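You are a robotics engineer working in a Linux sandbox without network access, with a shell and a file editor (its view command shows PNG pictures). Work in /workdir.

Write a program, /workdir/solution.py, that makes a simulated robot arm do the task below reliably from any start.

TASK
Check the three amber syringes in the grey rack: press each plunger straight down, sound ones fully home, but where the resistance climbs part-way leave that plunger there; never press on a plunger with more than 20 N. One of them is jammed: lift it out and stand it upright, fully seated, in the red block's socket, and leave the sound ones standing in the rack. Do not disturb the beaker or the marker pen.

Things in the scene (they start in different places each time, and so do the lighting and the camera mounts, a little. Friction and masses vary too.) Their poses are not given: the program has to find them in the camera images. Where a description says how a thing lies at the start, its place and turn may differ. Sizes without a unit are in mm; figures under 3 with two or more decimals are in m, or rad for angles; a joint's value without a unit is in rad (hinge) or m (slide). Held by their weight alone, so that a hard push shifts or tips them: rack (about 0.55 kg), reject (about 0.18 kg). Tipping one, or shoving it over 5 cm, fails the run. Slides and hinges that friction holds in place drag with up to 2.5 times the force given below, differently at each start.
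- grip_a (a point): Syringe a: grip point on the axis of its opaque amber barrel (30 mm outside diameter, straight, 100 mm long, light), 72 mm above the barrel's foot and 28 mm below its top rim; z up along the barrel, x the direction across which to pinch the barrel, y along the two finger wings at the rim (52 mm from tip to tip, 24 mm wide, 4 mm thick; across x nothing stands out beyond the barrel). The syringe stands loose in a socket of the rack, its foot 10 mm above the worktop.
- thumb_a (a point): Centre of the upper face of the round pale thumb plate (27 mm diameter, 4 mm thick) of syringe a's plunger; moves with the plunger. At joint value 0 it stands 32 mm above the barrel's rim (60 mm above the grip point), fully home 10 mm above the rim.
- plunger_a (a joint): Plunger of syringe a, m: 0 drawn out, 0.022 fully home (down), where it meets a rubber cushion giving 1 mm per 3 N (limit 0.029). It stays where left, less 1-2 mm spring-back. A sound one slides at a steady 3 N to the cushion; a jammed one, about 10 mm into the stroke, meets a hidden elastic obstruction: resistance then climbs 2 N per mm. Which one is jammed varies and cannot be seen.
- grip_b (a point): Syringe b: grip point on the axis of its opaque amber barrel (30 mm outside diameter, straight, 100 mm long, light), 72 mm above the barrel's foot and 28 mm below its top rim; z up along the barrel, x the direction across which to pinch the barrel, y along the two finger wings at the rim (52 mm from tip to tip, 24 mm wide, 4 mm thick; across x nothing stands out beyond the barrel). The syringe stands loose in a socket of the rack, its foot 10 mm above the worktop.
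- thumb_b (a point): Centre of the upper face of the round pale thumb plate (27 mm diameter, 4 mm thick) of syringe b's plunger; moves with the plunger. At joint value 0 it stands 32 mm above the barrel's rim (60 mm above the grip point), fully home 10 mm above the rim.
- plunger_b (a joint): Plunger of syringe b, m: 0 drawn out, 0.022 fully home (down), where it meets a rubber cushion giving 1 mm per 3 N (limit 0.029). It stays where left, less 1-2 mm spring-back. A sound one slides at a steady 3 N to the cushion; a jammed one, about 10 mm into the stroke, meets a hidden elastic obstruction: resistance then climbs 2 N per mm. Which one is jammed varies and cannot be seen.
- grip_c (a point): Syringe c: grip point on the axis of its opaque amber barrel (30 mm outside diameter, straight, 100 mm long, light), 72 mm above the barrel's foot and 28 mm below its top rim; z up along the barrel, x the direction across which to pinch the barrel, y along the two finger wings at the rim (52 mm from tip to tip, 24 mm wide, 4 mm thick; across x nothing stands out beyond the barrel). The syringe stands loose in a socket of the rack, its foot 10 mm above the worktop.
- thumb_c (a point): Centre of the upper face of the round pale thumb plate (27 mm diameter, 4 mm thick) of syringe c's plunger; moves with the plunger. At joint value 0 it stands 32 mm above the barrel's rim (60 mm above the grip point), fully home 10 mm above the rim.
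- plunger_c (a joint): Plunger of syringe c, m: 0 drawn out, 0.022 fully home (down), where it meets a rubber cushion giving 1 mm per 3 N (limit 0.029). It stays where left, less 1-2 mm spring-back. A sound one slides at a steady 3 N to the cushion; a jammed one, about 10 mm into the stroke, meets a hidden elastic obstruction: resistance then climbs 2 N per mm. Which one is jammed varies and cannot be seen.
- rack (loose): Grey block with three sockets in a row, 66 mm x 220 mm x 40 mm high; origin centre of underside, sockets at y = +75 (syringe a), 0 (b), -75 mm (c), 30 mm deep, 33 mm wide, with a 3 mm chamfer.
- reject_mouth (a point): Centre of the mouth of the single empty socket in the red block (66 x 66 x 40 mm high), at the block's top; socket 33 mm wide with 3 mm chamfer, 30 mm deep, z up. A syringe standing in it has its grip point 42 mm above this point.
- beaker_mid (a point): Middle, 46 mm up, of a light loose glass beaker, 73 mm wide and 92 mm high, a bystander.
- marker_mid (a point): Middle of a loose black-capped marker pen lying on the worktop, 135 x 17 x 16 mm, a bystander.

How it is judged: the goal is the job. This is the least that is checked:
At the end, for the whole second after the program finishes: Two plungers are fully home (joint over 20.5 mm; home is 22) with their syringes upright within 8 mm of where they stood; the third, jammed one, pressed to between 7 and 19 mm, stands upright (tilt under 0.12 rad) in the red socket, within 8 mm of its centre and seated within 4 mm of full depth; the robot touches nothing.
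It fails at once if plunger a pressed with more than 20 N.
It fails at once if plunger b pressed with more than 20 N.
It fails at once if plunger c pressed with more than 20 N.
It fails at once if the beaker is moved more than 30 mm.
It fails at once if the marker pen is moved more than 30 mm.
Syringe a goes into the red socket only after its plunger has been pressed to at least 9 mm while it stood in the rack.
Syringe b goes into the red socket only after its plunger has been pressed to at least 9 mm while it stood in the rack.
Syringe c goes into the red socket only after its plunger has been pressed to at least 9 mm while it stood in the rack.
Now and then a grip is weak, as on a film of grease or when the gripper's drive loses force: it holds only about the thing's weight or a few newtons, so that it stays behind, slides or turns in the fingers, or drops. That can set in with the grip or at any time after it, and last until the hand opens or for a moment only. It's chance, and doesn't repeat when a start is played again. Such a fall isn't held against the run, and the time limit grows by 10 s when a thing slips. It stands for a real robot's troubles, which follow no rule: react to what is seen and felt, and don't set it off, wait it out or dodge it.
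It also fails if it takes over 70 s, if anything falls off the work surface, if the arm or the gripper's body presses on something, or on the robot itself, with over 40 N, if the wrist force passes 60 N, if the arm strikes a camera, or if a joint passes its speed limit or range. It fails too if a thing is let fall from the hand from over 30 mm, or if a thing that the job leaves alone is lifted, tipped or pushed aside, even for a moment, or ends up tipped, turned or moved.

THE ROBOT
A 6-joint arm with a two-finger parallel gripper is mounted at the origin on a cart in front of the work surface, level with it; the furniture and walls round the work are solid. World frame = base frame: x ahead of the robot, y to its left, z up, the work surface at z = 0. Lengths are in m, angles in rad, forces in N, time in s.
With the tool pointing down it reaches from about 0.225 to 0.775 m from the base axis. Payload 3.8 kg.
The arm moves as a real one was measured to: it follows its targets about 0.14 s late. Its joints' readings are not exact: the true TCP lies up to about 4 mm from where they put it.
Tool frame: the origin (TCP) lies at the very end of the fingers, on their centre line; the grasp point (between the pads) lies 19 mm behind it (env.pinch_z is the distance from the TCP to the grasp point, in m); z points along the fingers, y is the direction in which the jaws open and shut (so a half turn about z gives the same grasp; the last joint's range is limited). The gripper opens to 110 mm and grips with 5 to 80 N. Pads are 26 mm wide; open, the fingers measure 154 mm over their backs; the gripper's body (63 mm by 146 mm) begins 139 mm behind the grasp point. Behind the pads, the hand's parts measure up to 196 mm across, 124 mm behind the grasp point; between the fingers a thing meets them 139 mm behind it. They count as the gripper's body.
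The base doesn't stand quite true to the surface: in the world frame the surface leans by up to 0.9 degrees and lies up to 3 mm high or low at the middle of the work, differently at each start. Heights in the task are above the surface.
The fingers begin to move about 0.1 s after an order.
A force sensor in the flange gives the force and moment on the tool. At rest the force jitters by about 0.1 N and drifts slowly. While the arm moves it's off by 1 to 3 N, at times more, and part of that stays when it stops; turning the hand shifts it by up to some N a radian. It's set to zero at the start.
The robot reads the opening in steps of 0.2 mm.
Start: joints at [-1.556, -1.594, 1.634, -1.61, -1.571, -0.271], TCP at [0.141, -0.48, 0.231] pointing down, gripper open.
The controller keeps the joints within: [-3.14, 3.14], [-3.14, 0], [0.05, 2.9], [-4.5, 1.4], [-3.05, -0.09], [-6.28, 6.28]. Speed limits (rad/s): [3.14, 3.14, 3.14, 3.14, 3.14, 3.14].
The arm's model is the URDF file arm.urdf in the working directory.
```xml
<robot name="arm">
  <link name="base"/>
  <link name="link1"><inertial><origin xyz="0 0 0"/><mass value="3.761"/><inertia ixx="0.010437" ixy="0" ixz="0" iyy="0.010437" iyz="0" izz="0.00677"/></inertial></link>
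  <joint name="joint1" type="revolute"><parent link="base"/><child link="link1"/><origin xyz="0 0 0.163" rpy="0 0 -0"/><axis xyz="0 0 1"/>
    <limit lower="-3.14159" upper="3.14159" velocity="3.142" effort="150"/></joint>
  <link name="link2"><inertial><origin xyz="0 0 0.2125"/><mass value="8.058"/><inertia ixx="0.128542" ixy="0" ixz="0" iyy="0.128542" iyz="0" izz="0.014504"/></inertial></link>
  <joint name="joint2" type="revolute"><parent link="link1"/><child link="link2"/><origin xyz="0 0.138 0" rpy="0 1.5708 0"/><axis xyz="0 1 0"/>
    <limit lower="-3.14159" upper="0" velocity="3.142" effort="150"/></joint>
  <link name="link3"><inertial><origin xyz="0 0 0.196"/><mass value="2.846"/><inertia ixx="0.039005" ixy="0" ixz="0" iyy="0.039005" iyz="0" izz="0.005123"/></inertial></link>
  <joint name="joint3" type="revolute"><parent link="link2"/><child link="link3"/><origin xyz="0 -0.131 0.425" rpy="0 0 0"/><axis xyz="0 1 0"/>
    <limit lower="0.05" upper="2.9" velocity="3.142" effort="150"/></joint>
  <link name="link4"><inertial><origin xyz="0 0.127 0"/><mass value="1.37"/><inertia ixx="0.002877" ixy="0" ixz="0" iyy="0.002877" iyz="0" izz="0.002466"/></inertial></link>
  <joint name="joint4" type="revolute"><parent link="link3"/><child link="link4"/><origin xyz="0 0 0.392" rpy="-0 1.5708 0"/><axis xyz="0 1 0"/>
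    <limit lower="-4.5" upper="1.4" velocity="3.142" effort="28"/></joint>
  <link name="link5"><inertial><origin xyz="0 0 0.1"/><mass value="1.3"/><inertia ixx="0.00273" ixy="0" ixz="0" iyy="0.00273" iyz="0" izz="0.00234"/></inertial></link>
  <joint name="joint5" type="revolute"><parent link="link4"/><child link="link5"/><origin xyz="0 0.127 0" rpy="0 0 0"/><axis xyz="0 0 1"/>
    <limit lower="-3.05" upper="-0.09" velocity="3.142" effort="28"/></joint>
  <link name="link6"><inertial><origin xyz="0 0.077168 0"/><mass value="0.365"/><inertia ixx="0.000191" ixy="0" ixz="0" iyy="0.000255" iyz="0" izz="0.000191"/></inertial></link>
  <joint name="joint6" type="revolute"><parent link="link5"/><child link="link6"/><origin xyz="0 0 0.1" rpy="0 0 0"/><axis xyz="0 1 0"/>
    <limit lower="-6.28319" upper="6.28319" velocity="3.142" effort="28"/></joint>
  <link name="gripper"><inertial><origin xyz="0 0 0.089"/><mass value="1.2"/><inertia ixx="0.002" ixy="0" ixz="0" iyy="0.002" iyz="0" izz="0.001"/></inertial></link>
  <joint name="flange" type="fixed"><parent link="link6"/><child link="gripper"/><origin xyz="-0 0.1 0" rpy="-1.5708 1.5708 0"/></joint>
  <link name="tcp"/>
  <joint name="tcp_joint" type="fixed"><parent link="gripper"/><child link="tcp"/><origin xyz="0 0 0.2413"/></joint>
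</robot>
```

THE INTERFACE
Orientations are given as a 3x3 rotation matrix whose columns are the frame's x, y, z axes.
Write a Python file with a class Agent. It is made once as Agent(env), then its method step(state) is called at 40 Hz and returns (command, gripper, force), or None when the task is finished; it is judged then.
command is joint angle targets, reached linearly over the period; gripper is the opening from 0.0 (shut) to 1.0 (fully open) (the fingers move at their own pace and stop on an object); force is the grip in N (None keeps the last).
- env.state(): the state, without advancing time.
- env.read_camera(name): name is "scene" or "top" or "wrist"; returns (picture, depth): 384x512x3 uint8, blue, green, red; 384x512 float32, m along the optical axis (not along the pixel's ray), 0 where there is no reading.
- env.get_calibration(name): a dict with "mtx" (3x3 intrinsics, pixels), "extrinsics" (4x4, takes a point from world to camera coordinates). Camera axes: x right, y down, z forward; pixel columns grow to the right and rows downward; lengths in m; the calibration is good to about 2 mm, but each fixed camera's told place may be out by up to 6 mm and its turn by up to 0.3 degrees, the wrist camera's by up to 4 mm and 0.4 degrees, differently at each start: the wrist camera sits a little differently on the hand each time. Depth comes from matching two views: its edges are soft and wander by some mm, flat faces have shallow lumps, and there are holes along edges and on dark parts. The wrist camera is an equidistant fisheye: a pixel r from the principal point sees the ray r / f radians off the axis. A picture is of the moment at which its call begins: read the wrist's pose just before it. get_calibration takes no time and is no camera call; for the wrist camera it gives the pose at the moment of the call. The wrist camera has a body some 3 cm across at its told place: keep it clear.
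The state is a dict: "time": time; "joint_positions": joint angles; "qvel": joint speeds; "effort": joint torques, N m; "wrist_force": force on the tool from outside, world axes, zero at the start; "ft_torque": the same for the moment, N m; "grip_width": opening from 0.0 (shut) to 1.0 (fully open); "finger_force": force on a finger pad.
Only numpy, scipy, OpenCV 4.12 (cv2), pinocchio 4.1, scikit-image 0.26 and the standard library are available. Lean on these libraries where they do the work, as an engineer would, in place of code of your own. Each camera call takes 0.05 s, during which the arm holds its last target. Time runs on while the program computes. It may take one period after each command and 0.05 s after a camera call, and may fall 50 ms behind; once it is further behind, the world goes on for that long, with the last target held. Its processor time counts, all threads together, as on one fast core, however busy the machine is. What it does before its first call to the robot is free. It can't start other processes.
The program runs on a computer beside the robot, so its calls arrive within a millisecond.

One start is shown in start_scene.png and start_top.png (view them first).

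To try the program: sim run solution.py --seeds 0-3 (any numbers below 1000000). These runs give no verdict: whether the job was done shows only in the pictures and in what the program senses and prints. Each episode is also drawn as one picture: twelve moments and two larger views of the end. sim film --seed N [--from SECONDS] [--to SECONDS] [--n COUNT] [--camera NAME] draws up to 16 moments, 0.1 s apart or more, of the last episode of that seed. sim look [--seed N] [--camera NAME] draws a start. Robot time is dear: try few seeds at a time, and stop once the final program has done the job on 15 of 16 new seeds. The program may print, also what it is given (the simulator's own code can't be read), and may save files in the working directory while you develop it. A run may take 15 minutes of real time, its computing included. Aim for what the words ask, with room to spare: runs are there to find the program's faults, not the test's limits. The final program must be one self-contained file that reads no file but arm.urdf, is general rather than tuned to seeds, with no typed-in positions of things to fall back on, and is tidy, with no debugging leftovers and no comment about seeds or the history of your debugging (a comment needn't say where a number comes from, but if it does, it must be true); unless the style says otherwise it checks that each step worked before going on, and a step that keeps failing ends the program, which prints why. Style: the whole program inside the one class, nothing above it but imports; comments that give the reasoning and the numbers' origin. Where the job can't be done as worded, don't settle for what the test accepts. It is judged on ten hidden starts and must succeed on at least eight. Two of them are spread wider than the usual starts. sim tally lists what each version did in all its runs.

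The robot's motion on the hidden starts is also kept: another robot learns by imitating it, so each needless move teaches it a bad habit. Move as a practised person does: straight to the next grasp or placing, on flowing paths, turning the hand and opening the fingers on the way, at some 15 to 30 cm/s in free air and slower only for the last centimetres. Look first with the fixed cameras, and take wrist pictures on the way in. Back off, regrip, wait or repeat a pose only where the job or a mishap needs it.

View /workdir/start_scene.png

View /workdir/start_top.png

```bash
cd /workdir; ls -la; sim --help; sim run --help; sim look --help; sim film --help; nproc
```

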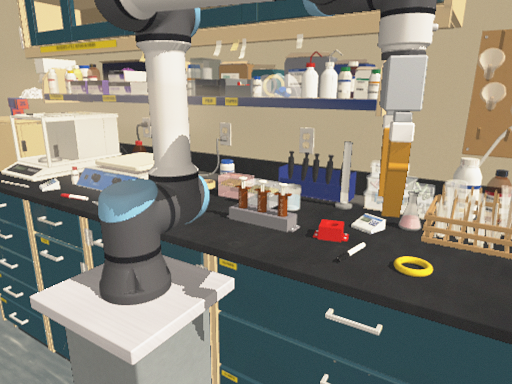

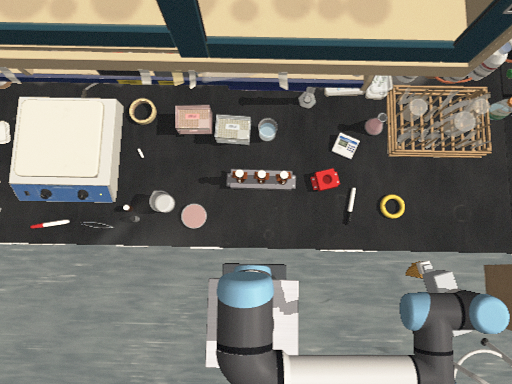

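```text
total 648
drwxr-xr-x  3 agent agent   4096 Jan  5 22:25 .
drwxr-xr-x 23 root  root    4096 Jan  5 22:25 ..
-rw-r--r--  1 agent agent   2853 Jan  1  1970 arm.urdf
drwxr-xr-x  2 agent agent   4096 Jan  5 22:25 pics
-rw-r--r--  1 agent agent 314528 Jan  1  1970 start_scene.png
-rw-r--r--  1 agent agent 327732 Jan  1  1970 start_top.png
usage: sim [-h] {run,look,film,tally} ...

positional arguments:
  {run,look,film,tally}

options:
  -h, --help            show this help message and exit
usage: sim run [-h] [--seeds SEEDS] [--film] program

positional arguments:
  program

options:
  -h, --help     show this help message and exit
  --seeds SEEDS
  --film
usage: sim look [-h] [--seed SEED] [--camera CAMERA]

options:
  -h, --help       show this help message and exit
  --seed SEED
  --camera CAMERA
usage: sim film [-h] [--seed SEED] [--from START] [--to STOP] [--n N]
                [--camera CAMERA]

options:
  -h, --help       show this help message and exit
  --seed SEED
  --from START
  --to STOP
  --n N
  --camera CAMERA
4
```

```bash
cd /workdir; mkdir -p dev; cat > dev/cap.py <<'E'
import numpy as np, pickle, time, os
class Agent:
    def __init__(s, env):
        s.env=env
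    def step(s, st):
        e=s.env; d={'state':st,'pinch':e.pinch_z}
        for n in ('scene','top','wrist'):
            d[n]=(e.get_calibration(n),)+tuple(e.read_camera(n))
        k=int(abs(d['top'][0]['extrinsics'][0][3])*1e7)
        pickle.dump(d,open('/workdir/dev/cap_%d.pkl'%k,'wb'))
        print(k)
        return None
E
time sim run dev/cap.py --seeds 0-11; ls dev pics
```

```text
seed 0: ran (1.45 s)
  peaks (forces smoothed over 0.04 s; joint_speed as a share of its limit): {'wrist_N': 0.04, 'joint_speed': 0.0}
  printed:
    61992
seed 1: ran (1.45 s)
  peaks (forces smoothed over 0.04 s; joint_speed as a share of its limit): {'wrist_N': 0.02, 'joint_speed': 0.0}
  printed:
    11779
seed 2: ran (1.45 s)
  peaks (forces smoothed over 0.04 s; joint_speed as a share of its limit): {'wrist_N': 0.03, 'joint_speed': 0.0}
  printed:
    99027
seed 3: ran (1.45 s)
  peaks (forces smoothed over 0.04 s; joint_speed as a share of its limit): {'wrist_N': 0.05, 'joint_speed': 0.0}
  printed:
    10729
seed 4: ran (1.45 s)
  peaks (forces smoothed over 0.04 s; joint_speed as a share of its limit): {'wrist_N': 0.02, 'joint_speed': 0.0}
  printed:
    12226
seed 5: ran (1.45 s)
  peaks (forces smoothed over 0.04 s; joint_speed as a share of its limit): {'wrist_N': 0.04, 'joint_speed': 0.0}
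  printed:
    13258
seed 6: ran (1.45 s)
  peaks (forces smoothed over 0.04 s; joint_speed as a share of its limit): {'wrist_N': 0.05, 'joint_speed': 0.0}
  printed:
    254176
seed 7: ran (1.45 s)
  peaks (forces smoothed over 0.04 s; joint_speed as a share of its limit): {'wrist_N': 0.02, 'joint_speed': 0.0}
  printed:
    226432
seed 8: ran (1.45 s)
  peaks (forces smoothed over 0.04 s; joint_speed as a share of its limit): {'wrist_N': 0.04, 'joint_speed': 0.0}
  printed:
    27000
seed 9: ran (1.45 s)
  peaks (forces smoothed over 0.04 s; joint_speed as a share of its limit): {'wrist_N': 0.03, 'joint_speed': 0.0}
  printed:
    72156
seed 10: ran (1.45 s)
  peaks (forces smoothed over 0.04 s; joint_speed as a share of its limit): {'wrist_N': 0.02, 'joint_speed': 0.0}
  printed:
    124975
seed 11: ran (1.45 s)
  peaks (forces smoothed over 0.04 s; joint_speed as a share of its limit): {'wrist_N': 0.03, 'joint_speed': 0.0}
  printed:
    74382
12 run
dev:
cap.py
cap_10729.pkl
cap_11779.pkl
cap_12226.pkl
cap_124975.pkl
cap_13258.pkl
cap_226432.pkl
cap_254176.pkl
cap_27000.pkl
cap_61992.pkl
cap_72156.pkl
cap_74382.pkl
cap_99027.pkl

pics:

real	0m18.299s
user	0m0.023s
sys	0m0.012s
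```

```bash
cd /workdir/dev; i=0; for k in 61992 11779 99027 10729 12226 13258 254176 226432 27000 72156 124975 74382; do mv cap_$k.pkl s$i.pkl; i=$((i+1)); done
cat > v.py <<'E'
import pickle,numpy as np,cv2
np.set_printoptions(precision=4,suppress=True)
D=[pickle.load(open(f's{i}.pkl','rb')) for i in range(12)]
d=D[0];print(d['state'],d['pinch'])
for n in ('scene','top','wrist'):
    print(n,d[n][0]);print(np.linalg.inv(d[n][0]['extrinsics']))
im=[cv2.resize(d['top'][1][70:260,130:390],None,fx=2,fy=2,interpolation=cv2.INTER_CUBIC) for d in D]
cv2.imwrite('a.png',np.vstack([np.hstack(im[i:i+3]) for i in range(0,12,3)]))
def col(z,a,b): return cv2.applyColorMap(np.uint8(np.clip((z-a)/(b-a),0,1)*255),cv2.COLORMAP_TURBO)
cv2.imwrite('b.png',np.vstack([np.hstack([d[n][1] for n in ('scene','top','wrist')]),np.hstack([col(d[n][2],0,1.8) for n in ('scene','top','wrist')])]))
E
python3 v.py
```

View /workdir/dev/a.png

View /workdir/dev/b.png

```text
{'time': 0.0, 'joint_positions': array([-1.5563, -1.5943,  1.6338, -1.6103, -1.5708, -0.2713]), 'qvel': array([ 0.0011, -0.0011, -0.0025, -0.0011, -0.0023,  0.0001]), 'effort': array([ -0.1235, -23.3756, -24.6004,  -2.8448,   0.0047,   0.0021]), 'wrist_force': array([0., 0., 0.]), 'ft_torque': array([-0.0001, -0.0008,  0.0005]), 'finger_force': 0.0, 'grip_width': 1.0008325791855204} 0.0189
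scene {'mtx': array([[368.6006,   0.    , 251.7694],
       [  0.    , 368.6006, 195.898 ],
       [  0.    ,   0.    ,   1.    ]]), 'extrinsics': array([[ 0.5264, -0.8493, -0.0387, -0.2607],
       [-0.2454, -0.1082, -0.9634,  0.2152],
       [ 0.8141,  0.5166, -0.2653,  0.8102],
       [ 0.    ,  0.    ,  0.    ,  1.    ]])}
[[ 0.5264 -0.2454  0.8141 -0.4696]
 [-0.8493 -0.1082  0.5166 -0.6167]
 [-0.0387 -0.9634 -0.2653  0.4122]
 [ 0.      0.      0.      1.    ]]
top {'mtx': array([[393.9933,   0.    , 254.9558],
       [  0.    , 393.9933, 184.3661],
       [  0.    ,   0.    ,   1.    ]]), 'extrinsics': array([[ 0.0026, -1.    , -0.0062,  0.0062],
       [-0.9882, -0.0016, -0.1534,  0.4966],
       [ 0.1534,  0.0065, -0.9881,  1.3495],
       [ 0.    ,  0.    ,  0.    ,  1.    ]])}
[[ 0.0026 -0.9882  0.1534  0.2838]
 [-1.     -0.0016  0.0065 -0.0018]
 [-0.0062 -0.1534 -0.9881  1.4097]
 [ 0.      0.      0.      1.    ]]
wrist {'mtx': array([[297.3186,   0.    , 254.1783],
       [  0.    , 297.3186, 192.4604],
       [  0.    ,   0.    ,   1.    ]]), 'extrinsics': array([[-0.9593, -0.2824,  0.0003, -0.0078],
       [-0.2766,  0.9399,  0.2002,  0.4646],
       [-0.0568,  0.1919, -0.9798,  0.5559],
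       [ 0.    ,  0.    ,  0.    ,  1.    ]])}
[[-0.9593 -0.2766 -0.0568  0.1526]
 [-0.2824  0.9399  0.1919 -0.5456]
 [ 0.0003  0.2002 -0.9798  0.4517]
 [ 0.      0.      0.      1.    ]]
```

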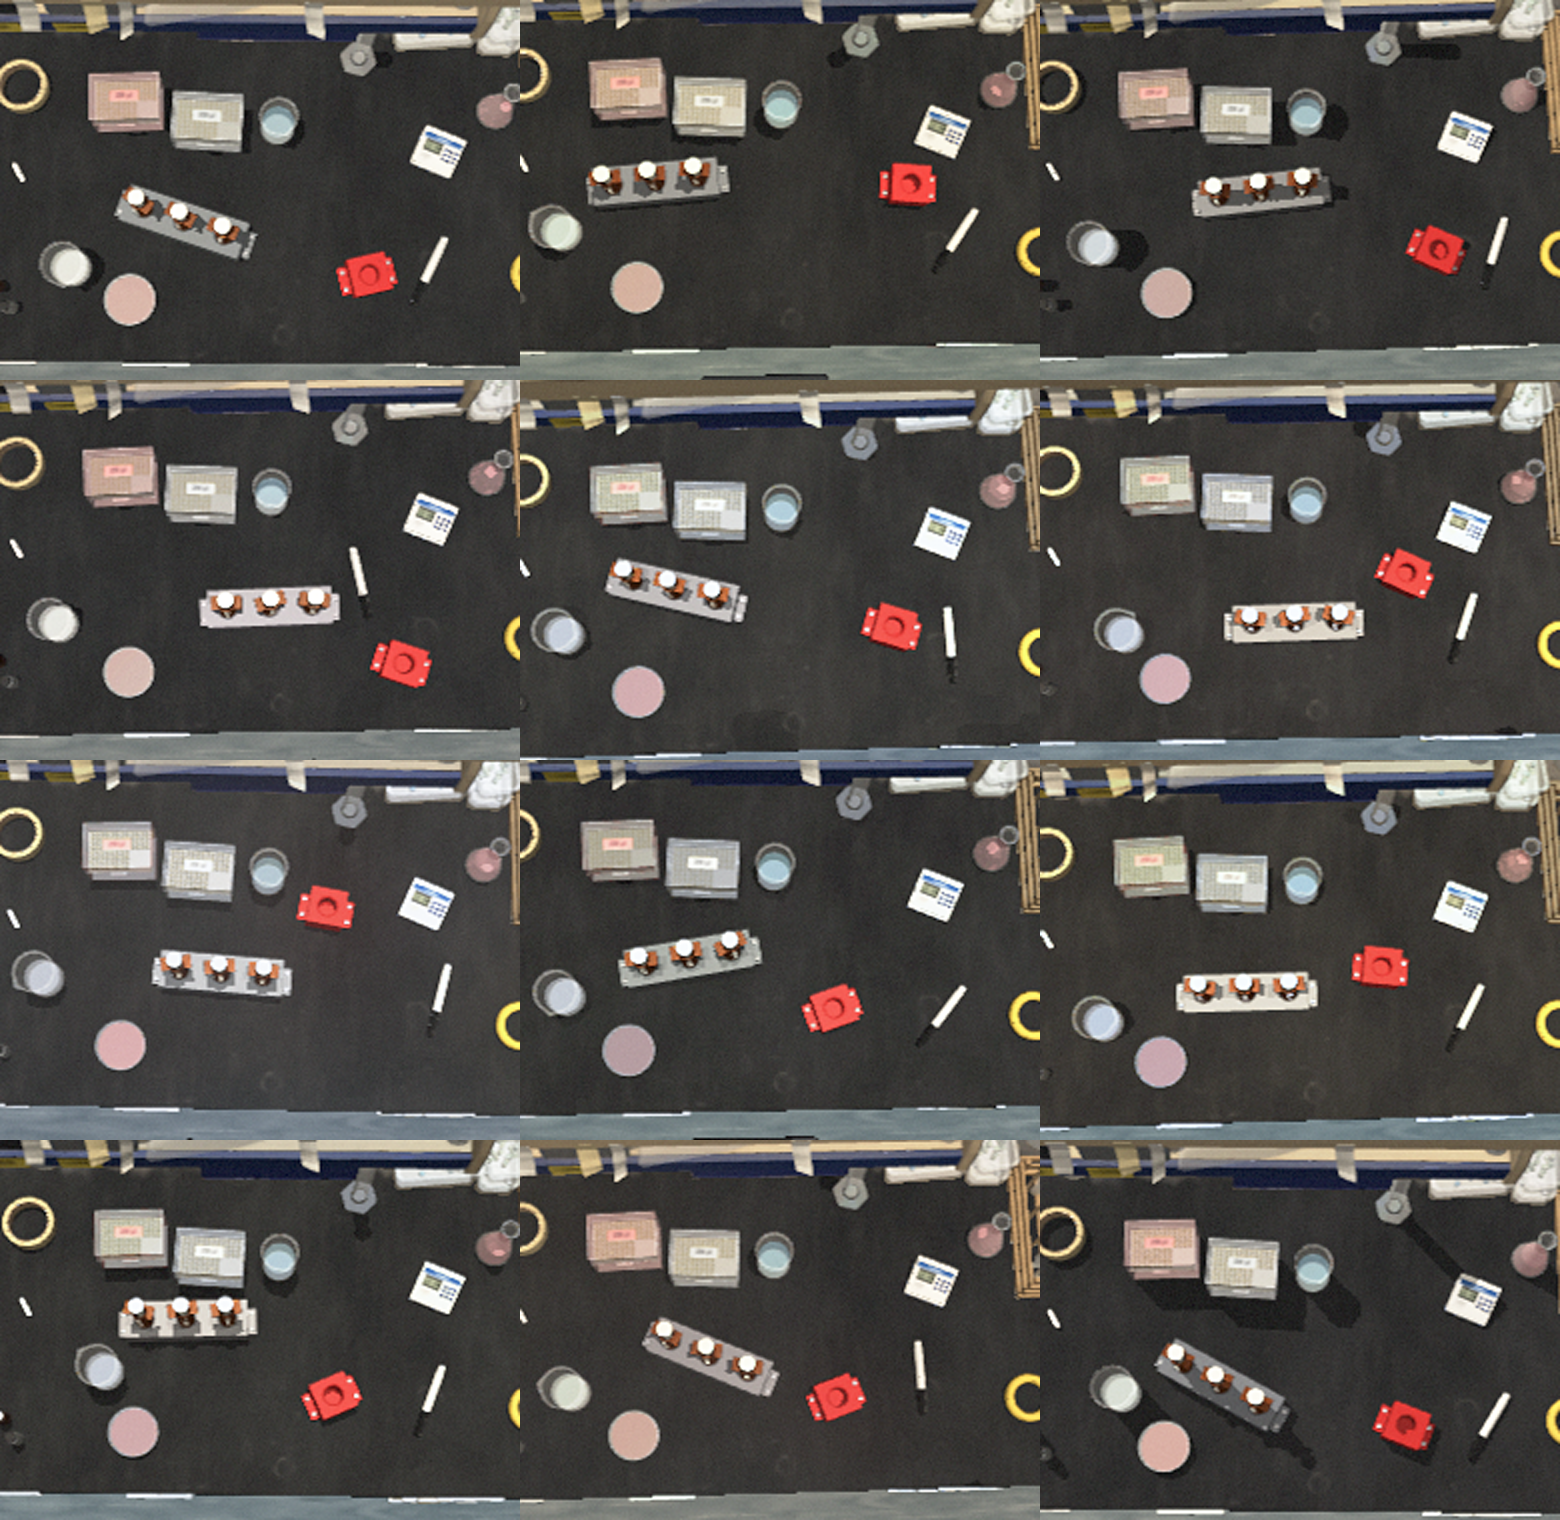

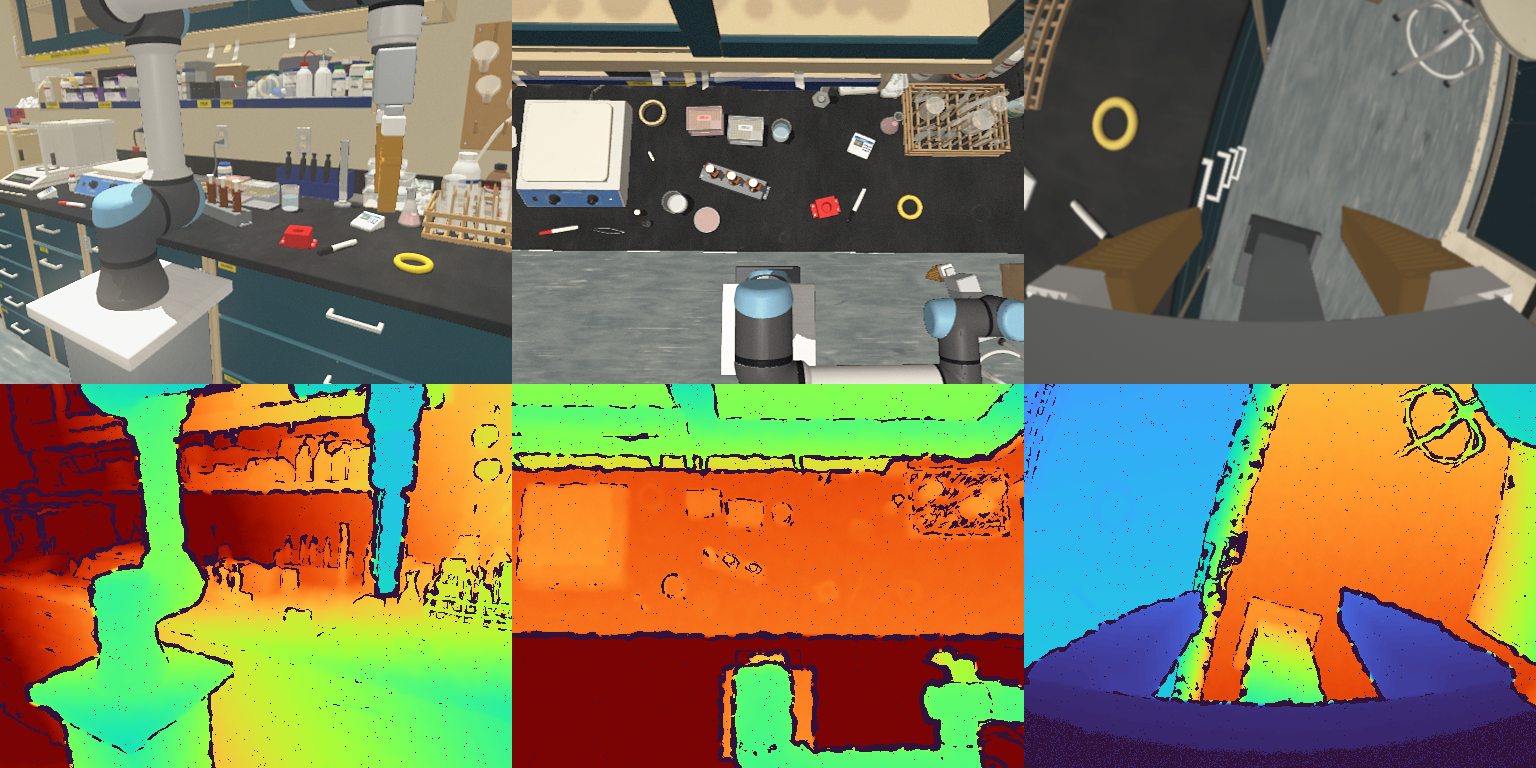

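```bash
cd /workdir/dev; cat > v2.py <<'E'
import pickle,numpy as np,cv2,pinocchio as pin
np.set_printoptions(precision=4,suppress=True)
D=[pickle.load(open(f's{i}.pkl','rb')) for i in range(12)]
def cloud(c,z):
    K=c['mtx'];T=np.linalg.inv(c['extrinsics']);v,u=np.mgrid[:384,:512]
    p=np.dstack([(u-K[0,2])/K[0,0]*z,(v-K[1,2])/K[1,1]*z,z]);return p@T[:3,:3].T+T[:3,3]
def col(z,a,b): return cv2.applyColorMap(np.uint8(np.clip((z-a)/(b-a),0,1)*255),cv2.COLORMAP_TURBO)
rows=[]
for i in (0,8,11):
    c,im,z=D[i]['top'];P=cloud(c,z);h=col(P[...,2],-.01,.16);h[z==0]=0
    rows.append(np.hstack([cv2.resize(a[150:230,175:335],None,fx=5,fy=5,interpolation=0) for a in (im,h)]))
cv2.imwrite('a.png',np.vstack(rows))
img=np.zeros((700,700,3),np.uint8)
for n in('scene','top'):
    c,im,z=D[0][n];P=cloud(c,z);m=(z>0)&(abs(P[...,1])<.45)
    p=P[m];u=(p[:,0]*500+100).astype(int);v=(600-p[:,2]*500).astype(int);k=(u>=0)&(u<700)&(v>=0)&(v<700)
    img[v[k],u[k]]=np.maximum(im[m][k],60)
for x in range(0,13): cv2.putText(img,str(x),(100+50*x,690),0,.4,(0,255,0));cv2.putText(img,str(x),(5,600-50*x),0,.4,(0,255,0))
cv2.imwrite('b.png',img)
m=pin.buildModelFromUrdf('../arm.urdf');dd=m.createData()
for d in D:
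    pin.framesForwardKinematics(m,dd,d['state']['joint_positions']);T=dd.oMf[m.getFrameId('tcp')].homogeneous
    X=np.linalg.inv(T)@np.linalg.inv(d['wrist'][0]['extrinsics']);print(X[:3,3],pin.rpy.matrixToRpy(X[:3,:3]),d['wrist'][0]['mtx'][[0,0,1],[0,2,2]])
print(T,X)
E
python3 v2.py; python3 -c "import matplotlib"
```

View /workdir/dev/a.png

View /workdir/dev/b.png

```text
[-0.0665 -0.0074 -0.2206] [-0.2015  0.0003 -1.5713] [297.3186 254.1783 192.4604]
[-0.0665 -0.0074 -0.2206] [-0.2015  0.0003 -1.5713] [297.3186 254.1783 192.4604]
[-0.0665 -0.0074 -0.2206] [-0.2015  0.0003 -1.5713] [297.3186 254.1783 192.4604]
[-0.0665 -0.0074 -0.2206] [-0.2015  0.0003 -1.5713] [297.3186 254.1783 192.4604]
[-0.0665 -0.0074 -0.2206] [-0.2015  0.0003 -1.5713] [297.3186 254.1783 192.4604]
[-0.0665 -0.0074 -0.2206] [-0.2015  0.0003 -1.5713] [297.3186 254.1783 192.4604]
[-0.0665 -0.0074 -0.2206] [-0.2015  0.0003 -1.5713] [297.3186 254.1783 192.4604]
[-0.0665 -0.0074 -0.2206] [-0.2015  0.0003 -1.5713] [297.3186 254.1783 192.4604]
[-0.0665 -0.0074 -0.2206] [-0.2015  0.0003 -1.5713] [297.3186 254.1783 192.4604]
[-0.0665 -0.0074 -0.2206] [-0.2015  0.0003 -1.5713] [297.3186 254.1783 192.4604]
[-0.0665 -0.0074 -0.2206] [-0.2015  0.0003 -1.5713] [297.3186 254.1783 192.4604]
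[-0.0665 -0.0074 -0.2206] [-0.2015  0.0003 -1.5713] [297.3186 254.1783 192.4604]
[[-0.2819  0.9594  0.      0.141 ]
 [ 0.9594  0.2819 -0.     -0.4797]
 [-0.      0.     -1.      0.2311]
 [ 0.      0.      0.      1.    ]] [[-0.0005  0.9798  0.2002 -0.0665]
 [-1.     -0.0004 -0.0004 -0.0074]
 [-0.0003 -0.2002  0.9798 -0.2206]
 [ 0.      0.      0.      1.    ]]
Traceback (most recent call last):
  File "<string>", line 1, in <module>
    import matplotlib
ModuleNotFoundError: No module named 'matplotlib'
```

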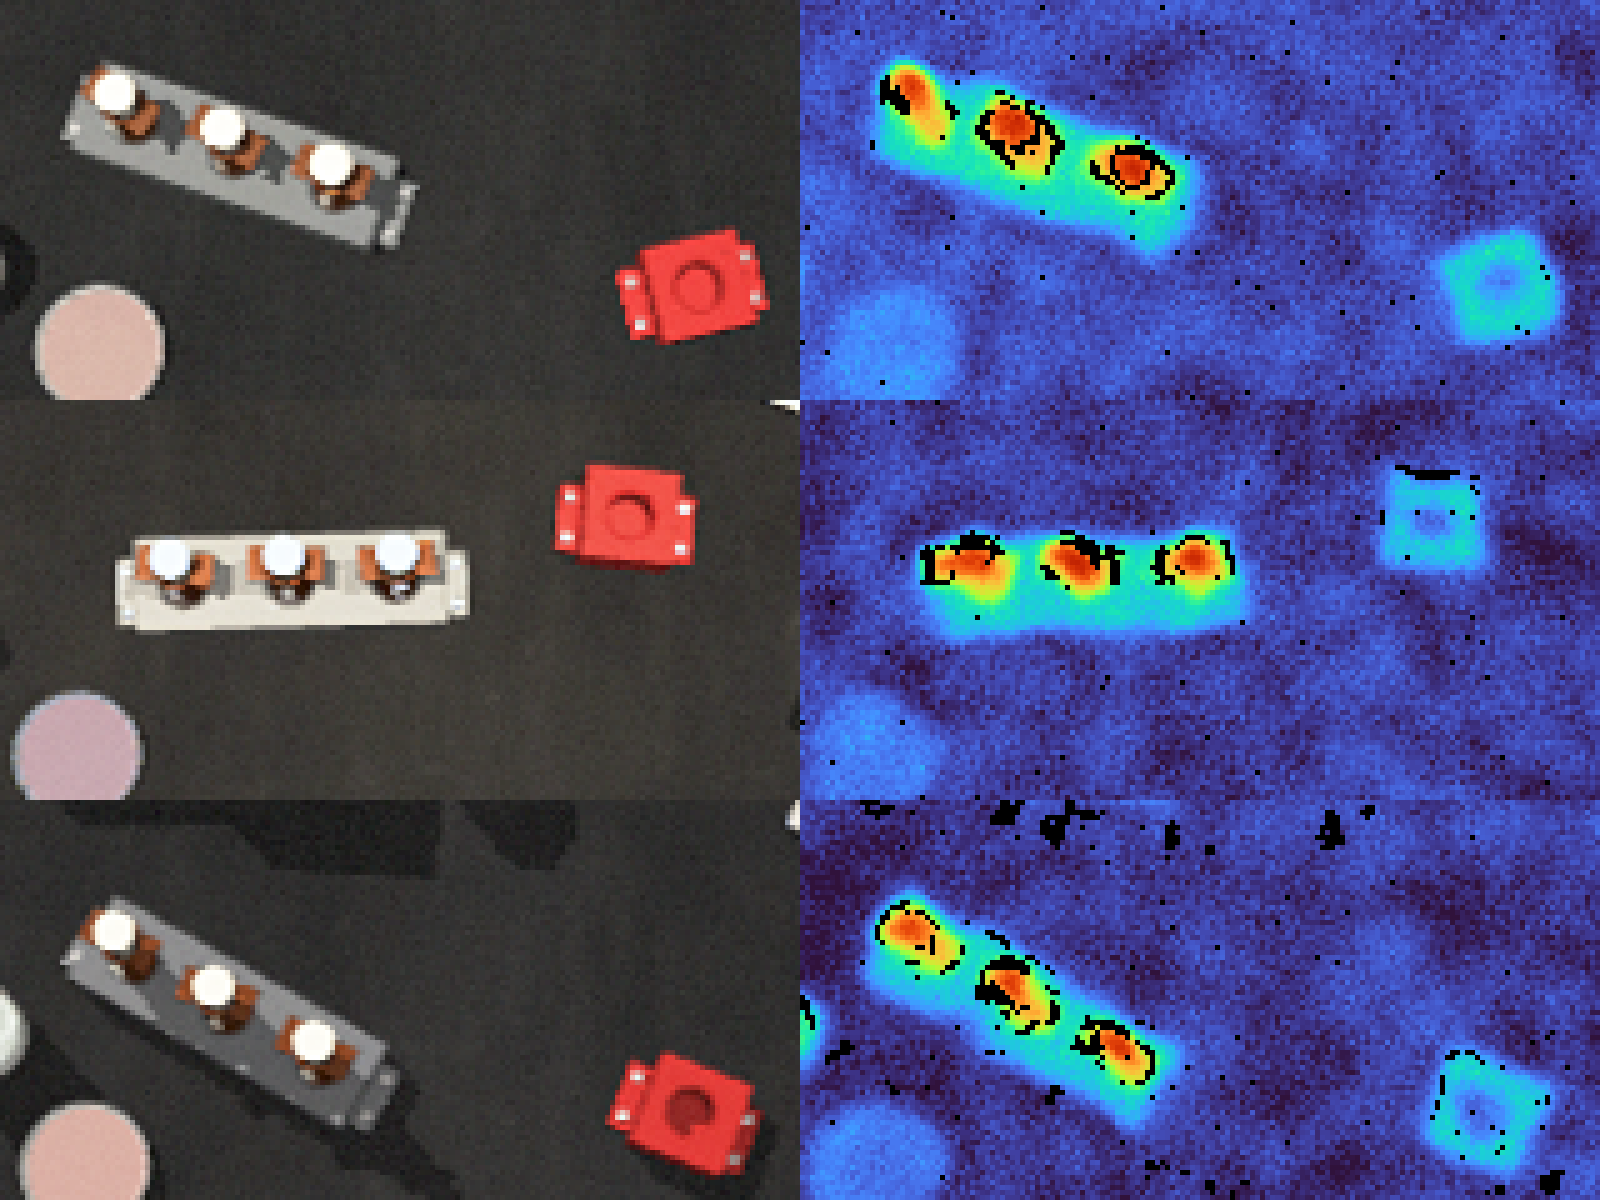

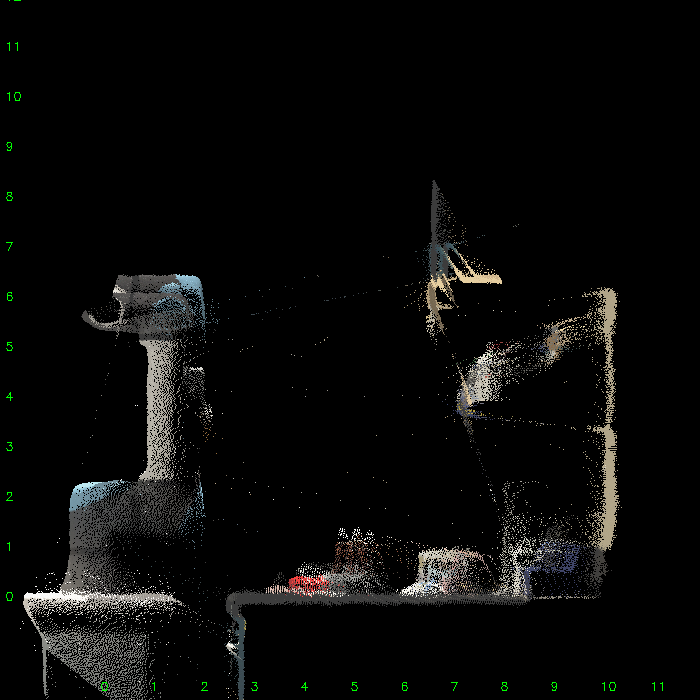

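```bash
cd /workdir/dev; cat > ex.py <<'E'
import numpy as np, cv2, pinocchio as pin, pickle, itertools
from scipy import ndimage as ndi
class Agent:
    DT=.025
    def __init__(s, env):
        s.env=env; s.m=pin.buildModelFromUrdf('arm.urdf'); s.d=s.m.createData(); s.f=s.m.getFrameId('tcp')
        s.g=s.run(); s.log=[]; s.pics=[]; s.open=1.; s.force=20
    def fk(s,q):
        pin.framesForwardKinematics(s.m,s.d,q); return s.d.oMf[s.f].copy()
    def step(s,st):
        s.st=st
        try: next(s.g)
        except StopIteration:
            pickle.dump((s.log,s.pics),open('/workdir/dev/ex_%d.pkl'%s.k,'wb')); return None
        T=pin.SE3(s.R,s.p)
        for _ in range(3):
            e=pin.log6(s.fk(s.q).actInv(T)).vector
            s.q=s.q+np.linalg.solve(pin.computeFrameJacobian(s.m,s.d,s.q,s.f),e)
        s.log.append(dict(st,cmd=s.p.copy(),p=s.fk(st['joint_positions']).translation.copy(),open=s.open))
        return s.q,s.open,s.force
    def move(s,p,R=None,T=1):
        p0,R0=s.p.copy(),s.R.copy(); w=pin.log3((R if R is not None else R0)@R0.T); n=int(T/s.DT)
        for i in range(1,n+1):
            u=i/n;u=u**3*(10-15*u+6*u*u); s.p=p0+u*(np.array(p)-p0); s.R=pin.exp3(w*u)@R0; yield
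    def wait(s,T):
        for i in range(int(T/s.DT)): yield
    def pic(s,tag,n='wrist'):
        st=s.env.state();c=s.env.get_calibration(n);s.pics.append((tag,st,s.fk(st['joint_positions']).homogeneous,c)+tuple(s.env.read_camera(n)))
    def run(s):
        s.q=s.st['joint_positions'].copy();T=s.fk(s.q);s.p=T.translation.copy();s.R=T.rotation.copy()
        s.pic('top','top');c,im,z=s.pics[-1][3:]
        s.k=int(abs(c['extrinsics'][0][3])*1e7)
        K=c['mtx'];T=np.linalg.inv(c['extrinsics']);v,u=np.mgrid[:384,:512]
        ray=np.dstack([(u-K[0,2])/K[0,0],(v-K[1,2])/K[1,1],z*0+1])@T[:3,:3].T;P=ray*z[...,None]+T[:3,3]
        hsv=cv2.cvtColor(im,cv2.COLOR_BGR2HSV)
        roi=(P[...,0]>.3)&(P[...,0]<.62)&(abs(P[...,1])<.35)
        m=(im.min(2)>235);l,n=ndi.label(ndi.binary_opening(m,np.ones((3,3))));th=[]
        for i in range(1,n+1):
            k=l==i
            if 35<k.sum()<90 and (k&roi&(P[...,2]>.1)&(z>0)).sum()>5:
                r=ray[k].mean(0);th.append(T[:3,3]+r*(.142-T[2,3])/r[2])
        th=np.array(sorted(th,key=lambda p:p[1]));print(th)
        k=roi&((hsv[...,0]<4)|(hsv[...,0]>172))&(hsv[...,1]>150)&(P[...,2]<.05);red=np.median(P[k],0);print(red)
        x=th[2]-th[0];x/=np.linalg.norm(x);R=np.c_[x,np.cross([0,0,-1],x),[0,0,-1]]
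        yield from s.move([*red[:2],.2],R,2.5);yield from s.wait(.3);s.pic('red')
        yield from s.move(th[0]+[0,0,.06],R,1.5);yield from s.wait(.3);s.pic('rackopen')
        s.open=0;yield from s.wait(1.5);s.pic('closed')
        for t in th:
            yield from s.move(t+[0,0,.02],R,.8);yield from s.wait(.3);s.pic('hover')
            f0=s.st['wrist_force'][2]
            while s.st['wrist_force'][2]-f0<10.5 and s.p[2]>.105:
                s.p=s.p-[0,0,.01*s.DT];yield
            yield from s.wait(.4)
            yield from s.move(t+[0,0,.02],R,.6)
        s.open=.55
        yield from s.move(th[1]+[0,0,.02],R,.8);yield from s.wait(.3);s.pic('after')
        yield from s.move([*th[1][:2],.063],R,1);yield from s.wait(.3);s.pic('down')
        s.open=0;yield from s.wait(1);s.pic('grip')
        yield from s.move([*th[1][:2],.22],R,1.5);yield from s.wait(.3);s.pic('up')
        yield from s.move([*(red[:2]+.06*x[:2]),.22],R,1.5)
        yield from s.move([*(red[:2]+.06*x[:2]),.13],R,1);yield from s.wait(.3);s.pic('near')
        yield from s.move([*(red[:2]),.11],R,1);yield from s.wait(.3);s.pic('over');s.pic('sc','scene')
E
cd ..; sim run dev/ex.py --seeds 0; sim run dev/ex.py --seeds 8; ls pics
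```

```text
seed 0: ran (35.23 s)
  peaks (forces smoothed over 0.04 s; joint_speed as a share of its limit): {'wrist_N': 12.98, 'joint_speed': 0.35}
  printed:
    [[0.48783029 0.05372634 0.142     ]
     [0.51125867 0.12468164 0.142     ]
     [0.53430369 0.19603823 0.142     ]]
    [ 0.41771597 -0.19767677  0.02931034]
seed 0 drawn, picture: /workdir/pics/film_13_0.png
1 run
seed 8: ran (36.68 s)
  peaks (forces smoothed over 0.04 s; joint_speed as a share of its limit): {'wrist_N': 13.17, 'joint_speed': 0.32}
  printed:
    [[ 0.48822036 -0.0117494   0.142     ]
     [ 0.48836988  0.06387861  0.142     ]
     [ 0.48857573  0.1388998   0.142     ]]
    [ 0.52811277 -0.180611    0.02540538]
seed 8 drawn, picture: /workdir/pics/film_14_8.png
1 run
film_13_0.png
film_14_8.png
```

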